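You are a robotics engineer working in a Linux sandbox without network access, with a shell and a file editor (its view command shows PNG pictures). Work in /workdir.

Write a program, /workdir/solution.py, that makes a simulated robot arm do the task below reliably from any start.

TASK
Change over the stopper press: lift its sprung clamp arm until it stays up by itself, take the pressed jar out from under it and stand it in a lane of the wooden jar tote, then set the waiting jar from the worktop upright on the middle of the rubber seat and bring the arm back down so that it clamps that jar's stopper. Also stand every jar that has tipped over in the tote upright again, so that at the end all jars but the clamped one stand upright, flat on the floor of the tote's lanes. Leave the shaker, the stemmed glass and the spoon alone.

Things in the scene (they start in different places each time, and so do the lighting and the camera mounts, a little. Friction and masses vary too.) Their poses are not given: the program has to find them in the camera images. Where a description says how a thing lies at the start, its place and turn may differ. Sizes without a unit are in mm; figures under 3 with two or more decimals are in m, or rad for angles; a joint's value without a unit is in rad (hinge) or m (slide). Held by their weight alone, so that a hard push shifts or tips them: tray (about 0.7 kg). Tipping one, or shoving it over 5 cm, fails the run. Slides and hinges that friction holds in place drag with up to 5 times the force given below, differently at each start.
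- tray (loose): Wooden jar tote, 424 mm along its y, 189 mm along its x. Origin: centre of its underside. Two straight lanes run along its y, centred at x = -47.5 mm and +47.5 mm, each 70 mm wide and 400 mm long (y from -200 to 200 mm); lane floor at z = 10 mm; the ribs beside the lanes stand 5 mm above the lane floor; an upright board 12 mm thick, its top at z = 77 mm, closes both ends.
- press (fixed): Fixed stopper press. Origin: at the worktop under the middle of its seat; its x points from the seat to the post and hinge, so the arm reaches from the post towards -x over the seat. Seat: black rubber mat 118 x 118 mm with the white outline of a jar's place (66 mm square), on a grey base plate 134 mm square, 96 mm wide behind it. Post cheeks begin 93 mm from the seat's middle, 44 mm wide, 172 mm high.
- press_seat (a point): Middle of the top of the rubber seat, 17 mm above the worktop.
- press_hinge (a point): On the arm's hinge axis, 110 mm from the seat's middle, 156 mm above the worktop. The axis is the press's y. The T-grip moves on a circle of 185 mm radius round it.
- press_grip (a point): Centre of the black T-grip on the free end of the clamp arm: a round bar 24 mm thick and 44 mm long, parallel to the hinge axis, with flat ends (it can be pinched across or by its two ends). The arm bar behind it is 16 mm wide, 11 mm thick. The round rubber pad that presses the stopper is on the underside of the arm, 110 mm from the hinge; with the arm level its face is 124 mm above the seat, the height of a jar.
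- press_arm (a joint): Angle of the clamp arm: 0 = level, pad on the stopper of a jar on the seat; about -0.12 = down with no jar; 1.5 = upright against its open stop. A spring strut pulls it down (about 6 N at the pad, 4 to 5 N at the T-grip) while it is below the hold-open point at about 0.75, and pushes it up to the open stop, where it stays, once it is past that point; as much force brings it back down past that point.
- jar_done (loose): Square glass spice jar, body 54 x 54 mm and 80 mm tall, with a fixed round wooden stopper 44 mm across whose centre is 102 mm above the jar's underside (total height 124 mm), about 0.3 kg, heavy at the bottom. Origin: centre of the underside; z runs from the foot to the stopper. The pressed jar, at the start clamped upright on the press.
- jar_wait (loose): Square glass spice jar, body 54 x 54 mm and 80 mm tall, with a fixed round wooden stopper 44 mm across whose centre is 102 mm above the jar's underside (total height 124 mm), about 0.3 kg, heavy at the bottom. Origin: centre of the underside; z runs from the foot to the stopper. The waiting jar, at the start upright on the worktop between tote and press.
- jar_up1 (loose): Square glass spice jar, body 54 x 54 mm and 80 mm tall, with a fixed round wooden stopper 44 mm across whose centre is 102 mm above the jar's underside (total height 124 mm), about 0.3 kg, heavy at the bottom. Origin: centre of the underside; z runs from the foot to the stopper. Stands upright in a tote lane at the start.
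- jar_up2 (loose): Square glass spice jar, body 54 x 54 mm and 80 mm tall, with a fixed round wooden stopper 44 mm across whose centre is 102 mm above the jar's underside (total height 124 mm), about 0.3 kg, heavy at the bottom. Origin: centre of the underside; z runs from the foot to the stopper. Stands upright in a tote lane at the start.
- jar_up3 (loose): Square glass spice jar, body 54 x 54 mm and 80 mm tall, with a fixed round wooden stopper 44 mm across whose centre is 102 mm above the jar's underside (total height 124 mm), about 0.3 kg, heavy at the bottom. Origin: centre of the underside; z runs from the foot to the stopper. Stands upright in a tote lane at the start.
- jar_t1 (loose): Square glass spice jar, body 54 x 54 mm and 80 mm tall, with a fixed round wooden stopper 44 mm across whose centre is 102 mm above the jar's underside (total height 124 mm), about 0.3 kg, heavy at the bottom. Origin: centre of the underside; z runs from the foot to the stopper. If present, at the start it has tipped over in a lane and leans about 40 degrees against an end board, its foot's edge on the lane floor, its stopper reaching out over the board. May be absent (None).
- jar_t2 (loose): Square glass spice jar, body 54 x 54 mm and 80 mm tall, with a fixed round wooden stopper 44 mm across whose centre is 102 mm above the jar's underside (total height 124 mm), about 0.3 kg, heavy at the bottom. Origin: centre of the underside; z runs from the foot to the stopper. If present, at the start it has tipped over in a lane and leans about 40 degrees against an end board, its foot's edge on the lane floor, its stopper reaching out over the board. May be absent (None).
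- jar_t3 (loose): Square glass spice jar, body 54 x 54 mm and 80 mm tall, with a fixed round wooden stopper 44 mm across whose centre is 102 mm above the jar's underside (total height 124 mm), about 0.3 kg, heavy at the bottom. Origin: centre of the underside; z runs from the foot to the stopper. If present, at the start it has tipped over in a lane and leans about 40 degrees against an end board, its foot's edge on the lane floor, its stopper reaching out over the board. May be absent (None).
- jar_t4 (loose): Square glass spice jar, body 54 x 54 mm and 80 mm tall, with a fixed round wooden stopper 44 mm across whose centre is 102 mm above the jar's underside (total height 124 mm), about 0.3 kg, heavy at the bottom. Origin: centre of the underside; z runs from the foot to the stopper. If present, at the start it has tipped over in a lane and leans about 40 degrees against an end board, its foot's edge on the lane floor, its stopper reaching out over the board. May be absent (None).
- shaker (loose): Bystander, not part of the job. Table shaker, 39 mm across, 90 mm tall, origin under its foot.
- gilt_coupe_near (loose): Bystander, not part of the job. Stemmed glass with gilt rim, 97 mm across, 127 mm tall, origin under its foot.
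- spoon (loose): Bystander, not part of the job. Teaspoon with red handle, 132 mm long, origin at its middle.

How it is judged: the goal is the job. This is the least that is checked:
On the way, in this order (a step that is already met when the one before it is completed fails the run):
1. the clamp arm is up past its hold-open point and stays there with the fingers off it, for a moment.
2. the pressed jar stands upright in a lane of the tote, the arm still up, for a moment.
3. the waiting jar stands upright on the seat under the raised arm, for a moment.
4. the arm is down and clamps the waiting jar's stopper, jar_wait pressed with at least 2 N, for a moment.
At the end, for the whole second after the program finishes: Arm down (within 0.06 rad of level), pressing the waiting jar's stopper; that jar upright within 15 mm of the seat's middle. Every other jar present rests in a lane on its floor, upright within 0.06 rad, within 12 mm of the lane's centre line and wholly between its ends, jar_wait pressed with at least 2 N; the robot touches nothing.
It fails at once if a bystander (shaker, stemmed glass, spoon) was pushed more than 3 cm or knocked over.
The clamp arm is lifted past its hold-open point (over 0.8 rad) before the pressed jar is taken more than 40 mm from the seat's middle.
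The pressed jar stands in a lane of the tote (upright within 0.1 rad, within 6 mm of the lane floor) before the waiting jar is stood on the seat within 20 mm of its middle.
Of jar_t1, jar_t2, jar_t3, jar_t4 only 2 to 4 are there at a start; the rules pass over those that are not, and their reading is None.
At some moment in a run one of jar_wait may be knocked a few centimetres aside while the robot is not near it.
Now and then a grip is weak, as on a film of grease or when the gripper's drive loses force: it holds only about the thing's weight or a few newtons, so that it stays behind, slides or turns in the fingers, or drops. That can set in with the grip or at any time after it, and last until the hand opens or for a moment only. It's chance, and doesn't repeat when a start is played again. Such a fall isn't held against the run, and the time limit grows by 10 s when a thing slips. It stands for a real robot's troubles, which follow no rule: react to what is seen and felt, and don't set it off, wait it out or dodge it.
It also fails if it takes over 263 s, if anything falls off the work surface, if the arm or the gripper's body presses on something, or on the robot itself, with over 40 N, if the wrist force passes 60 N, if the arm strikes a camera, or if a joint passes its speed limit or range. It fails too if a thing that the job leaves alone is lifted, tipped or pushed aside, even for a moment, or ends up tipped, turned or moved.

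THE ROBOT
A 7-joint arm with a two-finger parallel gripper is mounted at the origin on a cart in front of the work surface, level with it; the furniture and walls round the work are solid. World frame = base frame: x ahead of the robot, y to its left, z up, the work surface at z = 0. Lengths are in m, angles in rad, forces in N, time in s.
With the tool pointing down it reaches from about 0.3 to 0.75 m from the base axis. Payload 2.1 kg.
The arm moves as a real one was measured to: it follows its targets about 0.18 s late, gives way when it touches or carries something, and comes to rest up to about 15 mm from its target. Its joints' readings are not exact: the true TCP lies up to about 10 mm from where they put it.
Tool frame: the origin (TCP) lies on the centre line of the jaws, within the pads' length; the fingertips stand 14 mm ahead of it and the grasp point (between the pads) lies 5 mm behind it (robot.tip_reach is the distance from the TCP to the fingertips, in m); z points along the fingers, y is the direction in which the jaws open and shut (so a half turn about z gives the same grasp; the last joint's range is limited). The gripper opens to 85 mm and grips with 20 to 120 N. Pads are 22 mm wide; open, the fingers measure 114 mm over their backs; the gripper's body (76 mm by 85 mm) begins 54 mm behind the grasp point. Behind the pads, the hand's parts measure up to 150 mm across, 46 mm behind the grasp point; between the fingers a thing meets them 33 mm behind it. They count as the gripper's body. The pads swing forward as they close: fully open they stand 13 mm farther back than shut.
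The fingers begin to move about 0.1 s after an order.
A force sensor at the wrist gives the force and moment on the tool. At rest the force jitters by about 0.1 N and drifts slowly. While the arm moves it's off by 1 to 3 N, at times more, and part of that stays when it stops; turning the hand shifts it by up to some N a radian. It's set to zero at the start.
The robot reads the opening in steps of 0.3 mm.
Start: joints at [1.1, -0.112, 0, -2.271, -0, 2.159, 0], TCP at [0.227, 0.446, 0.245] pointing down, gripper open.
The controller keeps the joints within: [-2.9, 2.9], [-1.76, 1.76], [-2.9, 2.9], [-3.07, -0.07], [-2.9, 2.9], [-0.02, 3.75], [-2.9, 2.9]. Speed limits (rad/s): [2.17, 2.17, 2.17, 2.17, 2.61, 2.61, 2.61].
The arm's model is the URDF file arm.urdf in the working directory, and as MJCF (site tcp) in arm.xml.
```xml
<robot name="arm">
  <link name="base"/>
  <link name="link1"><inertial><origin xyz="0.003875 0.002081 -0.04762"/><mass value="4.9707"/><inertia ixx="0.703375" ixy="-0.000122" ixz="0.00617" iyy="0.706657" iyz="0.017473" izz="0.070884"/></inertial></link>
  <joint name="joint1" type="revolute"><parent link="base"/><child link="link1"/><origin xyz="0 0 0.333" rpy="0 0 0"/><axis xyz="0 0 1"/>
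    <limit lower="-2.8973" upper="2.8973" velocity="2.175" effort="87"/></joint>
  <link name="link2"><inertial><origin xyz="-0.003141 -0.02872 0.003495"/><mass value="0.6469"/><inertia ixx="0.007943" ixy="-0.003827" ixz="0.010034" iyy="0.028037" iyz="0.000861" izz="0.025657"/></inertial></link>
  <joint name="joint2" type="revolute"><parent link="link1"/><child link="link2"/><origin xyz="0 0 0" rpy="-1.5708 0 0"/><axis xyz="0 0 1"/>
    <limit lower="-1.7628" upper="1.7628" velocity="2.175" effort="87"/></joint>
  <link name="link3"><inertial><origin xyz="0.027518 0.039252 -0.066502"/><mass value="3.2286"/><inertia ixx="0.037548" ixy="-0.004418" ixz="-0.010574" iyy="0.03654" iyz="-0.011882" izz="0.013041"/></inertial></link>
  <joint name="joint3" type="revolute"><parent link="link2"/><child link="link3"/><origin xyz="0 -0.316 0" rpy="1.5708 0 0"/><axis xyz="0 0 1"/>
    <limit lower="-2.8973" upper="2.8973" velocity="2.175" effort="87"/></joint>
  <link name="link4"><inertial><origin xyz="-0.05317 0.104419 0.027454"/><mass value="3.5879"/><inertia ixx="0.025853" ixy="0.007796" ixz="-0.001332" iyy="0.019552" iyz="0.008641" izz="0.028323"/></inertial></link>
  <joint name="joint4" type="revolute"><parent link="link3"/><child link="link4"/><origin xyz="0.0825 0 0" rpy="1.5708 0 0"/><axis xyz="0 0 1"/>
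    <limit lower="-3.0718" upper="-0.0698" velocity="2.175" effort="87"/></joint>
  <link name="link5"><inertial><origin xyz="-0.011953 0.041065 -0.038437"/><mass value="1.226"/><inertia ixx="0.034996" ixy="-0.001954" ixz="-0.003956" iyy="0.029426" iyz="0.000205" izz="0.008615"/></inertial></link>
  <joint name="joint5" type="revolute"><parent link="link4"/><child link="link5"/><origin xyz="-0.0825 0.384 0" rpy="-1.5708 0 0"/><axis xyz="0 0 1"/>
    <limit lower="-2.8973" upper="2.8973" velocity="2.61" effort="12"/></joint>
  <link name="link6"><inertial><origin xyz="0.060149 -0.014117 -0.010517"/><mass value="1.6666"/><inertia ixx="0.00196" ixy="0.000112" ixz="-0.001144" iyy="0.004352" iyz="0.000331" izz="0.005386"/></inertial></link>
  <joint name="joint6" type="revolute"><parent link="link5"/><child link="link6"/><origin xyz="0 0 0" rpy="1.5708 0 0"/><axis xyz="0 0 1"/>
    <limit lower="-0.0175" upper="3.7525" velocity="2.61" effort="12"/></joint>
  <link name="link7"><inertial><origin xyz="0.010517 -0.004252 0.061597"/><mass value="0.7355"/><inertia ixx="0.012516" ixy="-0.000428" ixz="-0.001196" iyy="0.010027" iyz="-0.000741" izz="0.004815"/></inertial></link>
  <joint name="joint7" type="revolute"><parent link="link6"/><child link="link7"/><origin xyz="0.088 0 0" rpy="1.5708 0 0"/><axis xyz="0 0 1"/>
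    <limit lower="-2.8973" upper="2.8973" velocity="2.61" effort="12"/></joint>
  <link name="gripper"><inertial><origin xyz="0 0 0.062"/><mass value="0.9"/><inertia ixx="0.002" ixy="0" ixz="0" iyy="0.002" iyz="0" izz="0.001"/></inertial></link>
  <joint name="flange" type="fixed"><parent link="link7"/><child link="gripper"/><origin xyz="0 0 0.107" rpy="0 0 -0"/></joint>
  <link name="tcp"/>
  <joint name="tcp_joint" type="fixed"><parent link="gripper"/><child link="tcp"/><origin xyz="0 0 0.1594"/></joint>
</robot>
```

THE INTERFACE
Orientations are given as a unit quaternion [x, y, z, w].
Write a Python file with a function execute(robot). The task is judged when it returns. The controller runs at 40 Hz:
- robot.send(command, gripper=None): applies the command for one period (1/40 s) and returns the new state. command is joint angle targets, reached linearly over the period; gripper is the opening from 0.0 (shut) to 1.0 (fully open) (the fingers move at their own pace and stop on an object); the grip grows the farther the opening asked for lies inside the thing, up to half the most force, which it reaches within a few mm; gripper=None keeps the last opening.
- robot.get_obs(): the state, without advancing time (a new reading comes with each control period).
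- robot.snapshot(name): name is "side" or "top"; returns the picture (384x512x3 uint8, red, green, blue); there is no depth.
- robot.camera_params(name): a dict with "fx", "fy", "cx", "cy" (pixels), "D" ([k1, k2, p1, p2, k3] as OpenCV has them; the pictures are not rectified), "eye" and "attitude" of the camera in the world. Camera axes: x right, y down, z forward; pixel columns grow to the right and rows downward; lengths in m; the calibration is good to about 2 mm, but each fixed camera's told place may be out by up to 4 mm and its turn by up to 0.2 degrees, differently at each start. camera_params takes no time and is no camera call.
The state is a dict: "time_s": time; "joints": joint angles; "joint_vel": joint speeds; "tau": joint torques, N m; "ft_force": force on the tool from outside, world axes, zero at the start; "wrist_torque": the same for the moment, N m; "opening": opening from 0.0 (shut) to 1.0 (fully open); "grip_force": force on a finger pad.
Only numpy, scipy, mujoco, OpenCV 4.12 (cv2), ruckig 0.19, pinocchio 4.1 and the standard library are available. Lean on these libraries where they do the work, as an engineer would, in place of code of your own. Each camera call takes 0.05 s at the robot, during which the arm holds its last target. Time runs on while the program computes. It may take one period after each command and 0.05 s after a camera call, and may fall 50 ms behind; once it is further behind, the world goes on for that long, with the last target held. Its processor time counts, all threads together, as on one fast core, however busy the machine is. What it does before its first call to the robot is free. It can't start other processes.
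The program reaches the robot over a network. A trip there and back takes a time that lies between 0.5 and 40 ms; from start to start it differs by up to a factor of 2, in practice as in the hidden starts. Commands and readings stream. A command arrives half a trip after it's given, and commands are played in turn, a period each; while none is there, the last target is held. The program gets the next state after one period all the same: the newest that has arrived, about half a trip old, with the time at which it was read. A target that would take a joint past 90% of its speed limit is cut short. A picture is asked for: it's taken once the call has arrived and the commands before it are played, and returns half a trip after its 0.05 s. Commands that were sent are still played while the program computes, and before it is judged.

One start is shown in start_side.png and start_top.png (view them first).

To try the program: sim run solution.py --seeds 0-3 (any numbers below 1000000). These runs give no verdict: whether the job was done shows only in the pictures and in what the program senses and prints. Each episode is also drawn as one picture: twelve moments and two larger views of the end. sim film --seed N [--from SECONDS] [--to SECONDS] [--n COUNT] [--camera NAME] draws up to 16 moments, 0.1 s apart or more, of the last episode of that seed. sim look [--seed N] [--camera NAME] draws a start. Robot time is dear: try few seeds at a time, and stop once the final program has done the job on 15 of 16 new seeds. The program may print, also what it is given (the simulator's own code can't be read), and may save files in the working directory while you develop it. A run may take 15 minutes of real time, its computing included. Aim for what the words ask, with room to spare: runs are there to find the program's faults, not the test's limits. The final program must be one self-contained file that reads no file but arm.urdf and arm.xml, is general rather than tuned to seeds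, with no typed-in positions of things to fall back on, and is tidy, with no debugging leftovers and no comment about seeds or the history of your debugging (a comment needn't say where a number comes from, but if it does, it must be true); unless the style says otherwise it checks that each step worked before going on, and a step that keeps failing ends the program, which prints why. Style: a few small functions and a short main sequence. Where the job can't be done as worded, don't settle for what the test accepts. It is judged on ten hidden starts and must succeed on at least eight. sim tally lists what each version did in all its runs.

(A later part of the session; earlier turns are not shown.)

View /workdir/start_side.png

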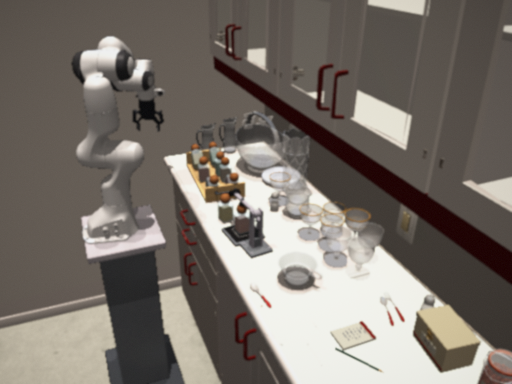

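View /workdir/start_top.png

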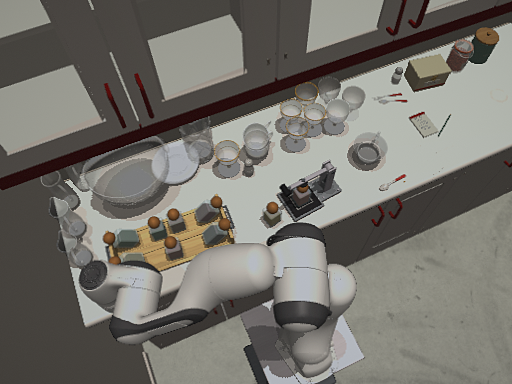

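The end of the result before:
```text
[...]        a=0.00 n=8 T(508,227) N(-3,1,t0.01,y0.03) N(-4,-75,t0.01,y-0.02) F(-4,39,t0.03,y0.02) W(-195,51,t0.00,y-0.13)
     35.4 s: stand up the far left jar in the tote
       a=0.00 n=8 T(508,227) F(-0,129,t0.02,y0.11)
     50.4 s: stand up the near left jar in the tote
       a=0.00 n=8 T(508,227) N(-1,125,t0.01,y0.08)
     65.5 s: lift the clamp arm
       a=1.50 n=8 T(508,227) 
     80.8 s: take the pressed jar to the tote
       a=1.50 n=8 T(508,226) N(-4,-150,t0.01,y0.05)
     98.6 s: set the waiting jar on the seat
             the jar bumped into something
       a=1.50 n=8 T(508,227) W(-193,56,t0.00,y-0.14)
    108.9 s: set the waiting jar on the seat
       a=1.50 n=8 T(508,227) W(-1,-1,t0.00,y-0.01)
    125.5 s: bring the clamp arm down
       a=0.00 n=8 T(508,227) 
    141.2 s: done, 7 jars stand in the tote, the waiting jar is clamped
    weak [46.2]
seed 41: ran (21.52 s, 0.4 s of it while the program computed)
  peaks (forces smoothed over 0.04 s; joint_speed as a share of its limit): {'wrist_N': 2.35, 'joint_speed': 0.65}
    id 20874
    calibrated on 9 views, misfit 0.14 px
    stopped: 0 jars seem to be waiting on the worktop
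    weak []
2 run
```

```bash
cd /workdir && cat dev/replay.py dev/lg.py; python dev/lg.py 19321 101 106 4; python - <<'E'
import pickle,cv2,numpy as np
L=pickle.load(open('data/run_20874.pkl','rb'))
p=L['pics']; print([(a[0],round(a[1],1)) for a in p])
ims=[p[1][2],p[-2][2],p[-1][2],p[0][2]]
im=np.vstack([np.hstack(ims[:2]),np.hstack(ims[2:])])
cv2.imwrite('/tmp/a.png',cv2.resize(im[...,::-1],None,fx=1.7,fy=1.7,interpolation=cv2.INTER_CUBIC))
E
```

View /tmp/a.png

```text
import pickle,sys,glob,time
from multiprocessing import Pool
exec(''.join(open(f'dev/{n}.py').read() for n in('p0_head','p1_arm','p2_cal','p3_see')).replace("jars.append(jar)","jars.append(jar);jar.b=belief").replace("        self.jars = found[:","        b=[j.b for j in found]+[0,0];n=self.count-len(clamped);self.m=(b[n-1],b[n])\n        self.jars = found[:"))
cv2.setNumThreads(0)
class Fake:
    def __init__(s,c):s.c=c
    def camera_params(s,n):return s.c[n]
def go(f):
    L=pickle.load(open(f,'rb'));P=L['pics'][11:];C={n:Camera(Fake(L['cams']),n) for n in('side','top')};cur={};o=[]
    for n in C:
        p=[p for p in P if p[0]==n][-1];C[n].eye,C[n].rot=p[3:5];C[n].picture=lambda n=n:cur[n].astype('f4')
    cur['top']=P[0][2];sc=Scene(C);s=''
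    for a,b in zip(P[1:],P[2:]):
        if a[0]=='top':
            cur['top'],cur['side']=a[2],b[2];sc.look();o.append(sc.m)
            if '22728' in f and a[1]>110:s+=str([(np.round(sc.tote.local(j.ball)*1000).tolist(),round(j.tilt,2)) for j in sc.jars if j.tilt>.2])
    o=np.array(o);return f'{f[-9:-4]} {sc.count} first {o[0].round(2)} worst true {o[:,0].min():.2f} best false {o[:,1].max():.2f} {s}'
print('\n'.join(Pool(4).map(go,sorted(glob.glob('data/run_*')))))
import pickle,sys
exec(''.join(open(f'dev/{n}.py').read() for n in('p0_head','p1_arm')))
np.set_printoptions(suppress=True,linewidth=200,precision=1)
L=pickle.load(open(f'data/run_{sys.argv[1]}.pkl','rb'));a,b=map(float,sys.argv[2:4])
for c,g,o in L['steps'][::int(sys.argv[4])]:
    if a<=o['time_s']<=b:print(round(o['time_s'],2),forward(o['joints'])[0]*1000,round(g*85,1),round(o['opening']*85,1),round(o['grip_force'],1),o['ft_force'],(o['wrist_torque']*100).round())
101.06 [445.3  -6.  203.2] 66.0 66.0 0.0 [ 0.5 -0.4  0.2] [-8. -5. -0.]
101.16 [446.6  -8.6 196. ] 66.0 66.0 0.0 [-0.5  0.1 -0.7] [-6. -5. -1.]
101.26 [447.4  -9.7 190.7] 66.0 66.0 0.0 [-0.7 -0.4 -0.3] [-4. -6. -1.]
101.36 [447.9 -10.  187.3] 66.0 66.0 0.0 [-0.2 -0.4 -0.4] [-2. -2. -0.]
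101.46 [448.4 -10.1 185.7] 66.0 66.0 0.0 [ 0.3 -0.5 -0.4] [-4. -2.  1.]
101.64 [448.8 -10.1 185. ] 66.0 66.0 0.0 [-0.1 -0.3 -0.2] [-2. -1.  1.]
101.74 [449.  -10.3 184.9] 66.0 66.0 0.0 [-0.4 -0.2 -0.2] [-4. -2. -2.]
101.84 [449.5 -10.5 184.8] 66.0 66.0 0.0 [-0.  -0.5 -0.3] [-2. -2. -1.]
101.94 [450.4 -10.7 184.5] 66.0 66.0 0.0 [-0.1 -0.9  0.3] [-2. -1. -0.]
102.04 [451.3 -11.1 183.2] 66.0 66.0 0.0 [-0.7 -0.3 -0.1] [-3. -0. -1.]
102.14 [452.7 -11.3 180.5] 66.0 66.0 0.0 [-0.4  0.3 -0.2] [-3. -0. -0.]
102.24 [454.5 -11.5 176.3] 66.0 66.0 0.0 [-0.2 -0.6  0.2] [-3. -3. -1.]
102.34 [455.4 -11.6 169.8] 66.0 66.0 0.0 [ 0.3 -0.6  0.4] [-4. -1. -2.]
102.44 [455.5 -11.6 161.5] 66.0 66.0 0.0 [-0.1 -0.8  0.3] [-1. -2. -0.]
102.54 [455.4 -11.6 152.2] 66.0 66.0 0.0 [ 0.2 -1.2  0.4] [-3.  1. -1.]
102.64 [455.4 -11.6 142.6] 66.0 66.0 0.0 [-0.2 -1.6 -0.1] [-3. -1.  1.]
102.74 [455.5 -11.5 133.1] 66.0 66.0 0.0 [ 0.3 -0.2  0.2] [-4. -2. -1.]
102.84 [455.6 -11.5 124.3] 66.0 66.0 0.0 [ 0.4 -0.6  0.3] [-0. -1. -0.]
102.94 [455.6 -11.4 116.8] 66.0 66.0 0.0 [ 0.2 -0.5 -0.5] [-0.  0. -2.]
103.04 [455.6 -11.4 111. ] 66.0 66.0 0.0 [ 0.1 -0.3 -0.6] [-2. -2. -1.]
103.14 [455.6 -11.4 107. ] 66.0 66.0 0.0 [ 0.1 -0.   0.1] [-4. -1. -1.]
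103.24 [455.5 -11.4 104.8] 66.0 66.0 0.0 [ 0.3 -0.3 -0.1] [-3. -0.  0.]
103.34 [455.3 -11.3 104.2] 66.0 66.0 0.0 [-0.3 -0.2 -0.1] [-3.  1.  2.]
103.44 [455.3 -11.4 104.2] 66.0 66.0 0.0 [ 0.1 -0.3 -0.1] [-1. -1. -0.]
103.54 [455.3 -11.3 104.2] 66.0 66.0 0.0 [-0.2 -0.2 -0.1] [-1. -0. -1.]
103.64 [455.3 -11.4 104.2] 66.0 66.0 0.0 [-0.1 -0.1 -0.1] [-4. -2.  1.]
103.74 [455.3 -11.4 104.2] 30.0 66.0 0.0 [-0.1 -0.2 -0.2] [-1.  0.  0.]
103.84 [455.2 -11.4 104.2] 30.0 66.0 0.0 [-0.  -0.1 -0.3] [-2. -1. -2.]
103.94 [455.2 -11.4 104.2] 30.0 54.2 0.0 [-0.1 -0.  -0.3] [-2. -1. -0.]
104.04 [455.7 -11.4 104.6] 30.0 41.3 61.3 [-0.9  0.4 -0.7] [11. 36. -3.]
104.14 [455.7 -11.4 104.6] 30.0 41.1 60.1 [0.1 0.1 4.1] [ 1. 14.  0.]
104.24 [455.7 -11.4 104.7] 30.0 41.1 60.1 [-0.   0.1  4.1] [ 3. 15. -1.]
104.34 [455.7 -11.4 104.7] 30.0 41.1 60.1 [0.1 0.2 4.2] [ 1. 15. -0.]
104.44 [455.8 -11.4 104.7] 30.0 41.1 60.1 [ 0.1 -0.   3.7] [ 1. 12. -1.]
104.54 [455.8 -11.4 104.7] 30.0 41.1 60.2 [-0.   0.1  2.4] [ 3. 15. -0.]
104.64 [455.8 -11.4 104.9] 30.0 41.1 60.9 [ 0.1 -0.1 -3.2] [-4. -4.  0.]
104.74 [455.  -11.4 106.9] 30.0 41.1 60.9 [ 0.3 -0.4 -4.8] [-4. -0. -1.]
104.84 [453.3 -11.4 114.8] 30.0 41.1 61.0 [-0.8  0.3 -4.6] [-4.  1. -1.]
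104.94 [452.7 -11.4 123.6] 66.0 41.1 61.0 [-0.8 -0.4 -1.5] [-1.  1. -1.]
105.04 [453.  -11.4 124.7] 66.0 46.0 0.0 [-0.6 -0.7  0.1] [-0.  3. -0.]
105.14 [453.6 -11.4 125.2] 66.0 60.3 0.0 [-0.5 -0.6 -0.2] [ 6.  9. -4.]
105.24 [453.8 -11.4 125.3] 66.0 66.0 0.0 [-0.3 -0.5 -0.3] [-1. -1. -3.]
105.34 [453.8 -11.4 125.3] 66.0 66.0 0.0 [-0.2 -0.5 -0.1] [-2. -3. -2.]
105.44 [453.8 -11.4 125.3] 66.0 66.0 0.0 [-0.2 -0.5 -0.2] [-1. -1. -1.]
105.54 [453.8 -11.4 125.4] 66.0 66.0 0.0 [-0.1 -0.4 -0.4] [-3. -1. -1.]
105.64 [453.9 -11.5 127.6] 66.0 66.0 0.0 [-0.1 -0.4 -1.2] [-1. -1. -1.]
105.74 [453.9 -11.5 134.9] 66.0 66.0 0.0 [-0.  -0.2 -1.5] [-3. -2. -1.]
105.84 [453.9 -11.5 147.3] 66.0 66.0 0.0 [ 0.6  0.3 -1.1] [-0. -1. -0.]
105.94 [453.9 -11.6 161.6] 66.0 66.0 0.0 [-0.6 -0.7 -0.1] [-2. -0. -1.]
[('side', 1.2), ('top', 1.3), ('side', 3.0), ('side', 4.6), ('side', 6.3), ('top', 8.3), ('top', 9.8), ('top', 11.1), ('side', 12.9), ('side', 14.4), ('side', 15.8), ('top', 19.7), ('top', 20.0), ('side', 20.0)]
```

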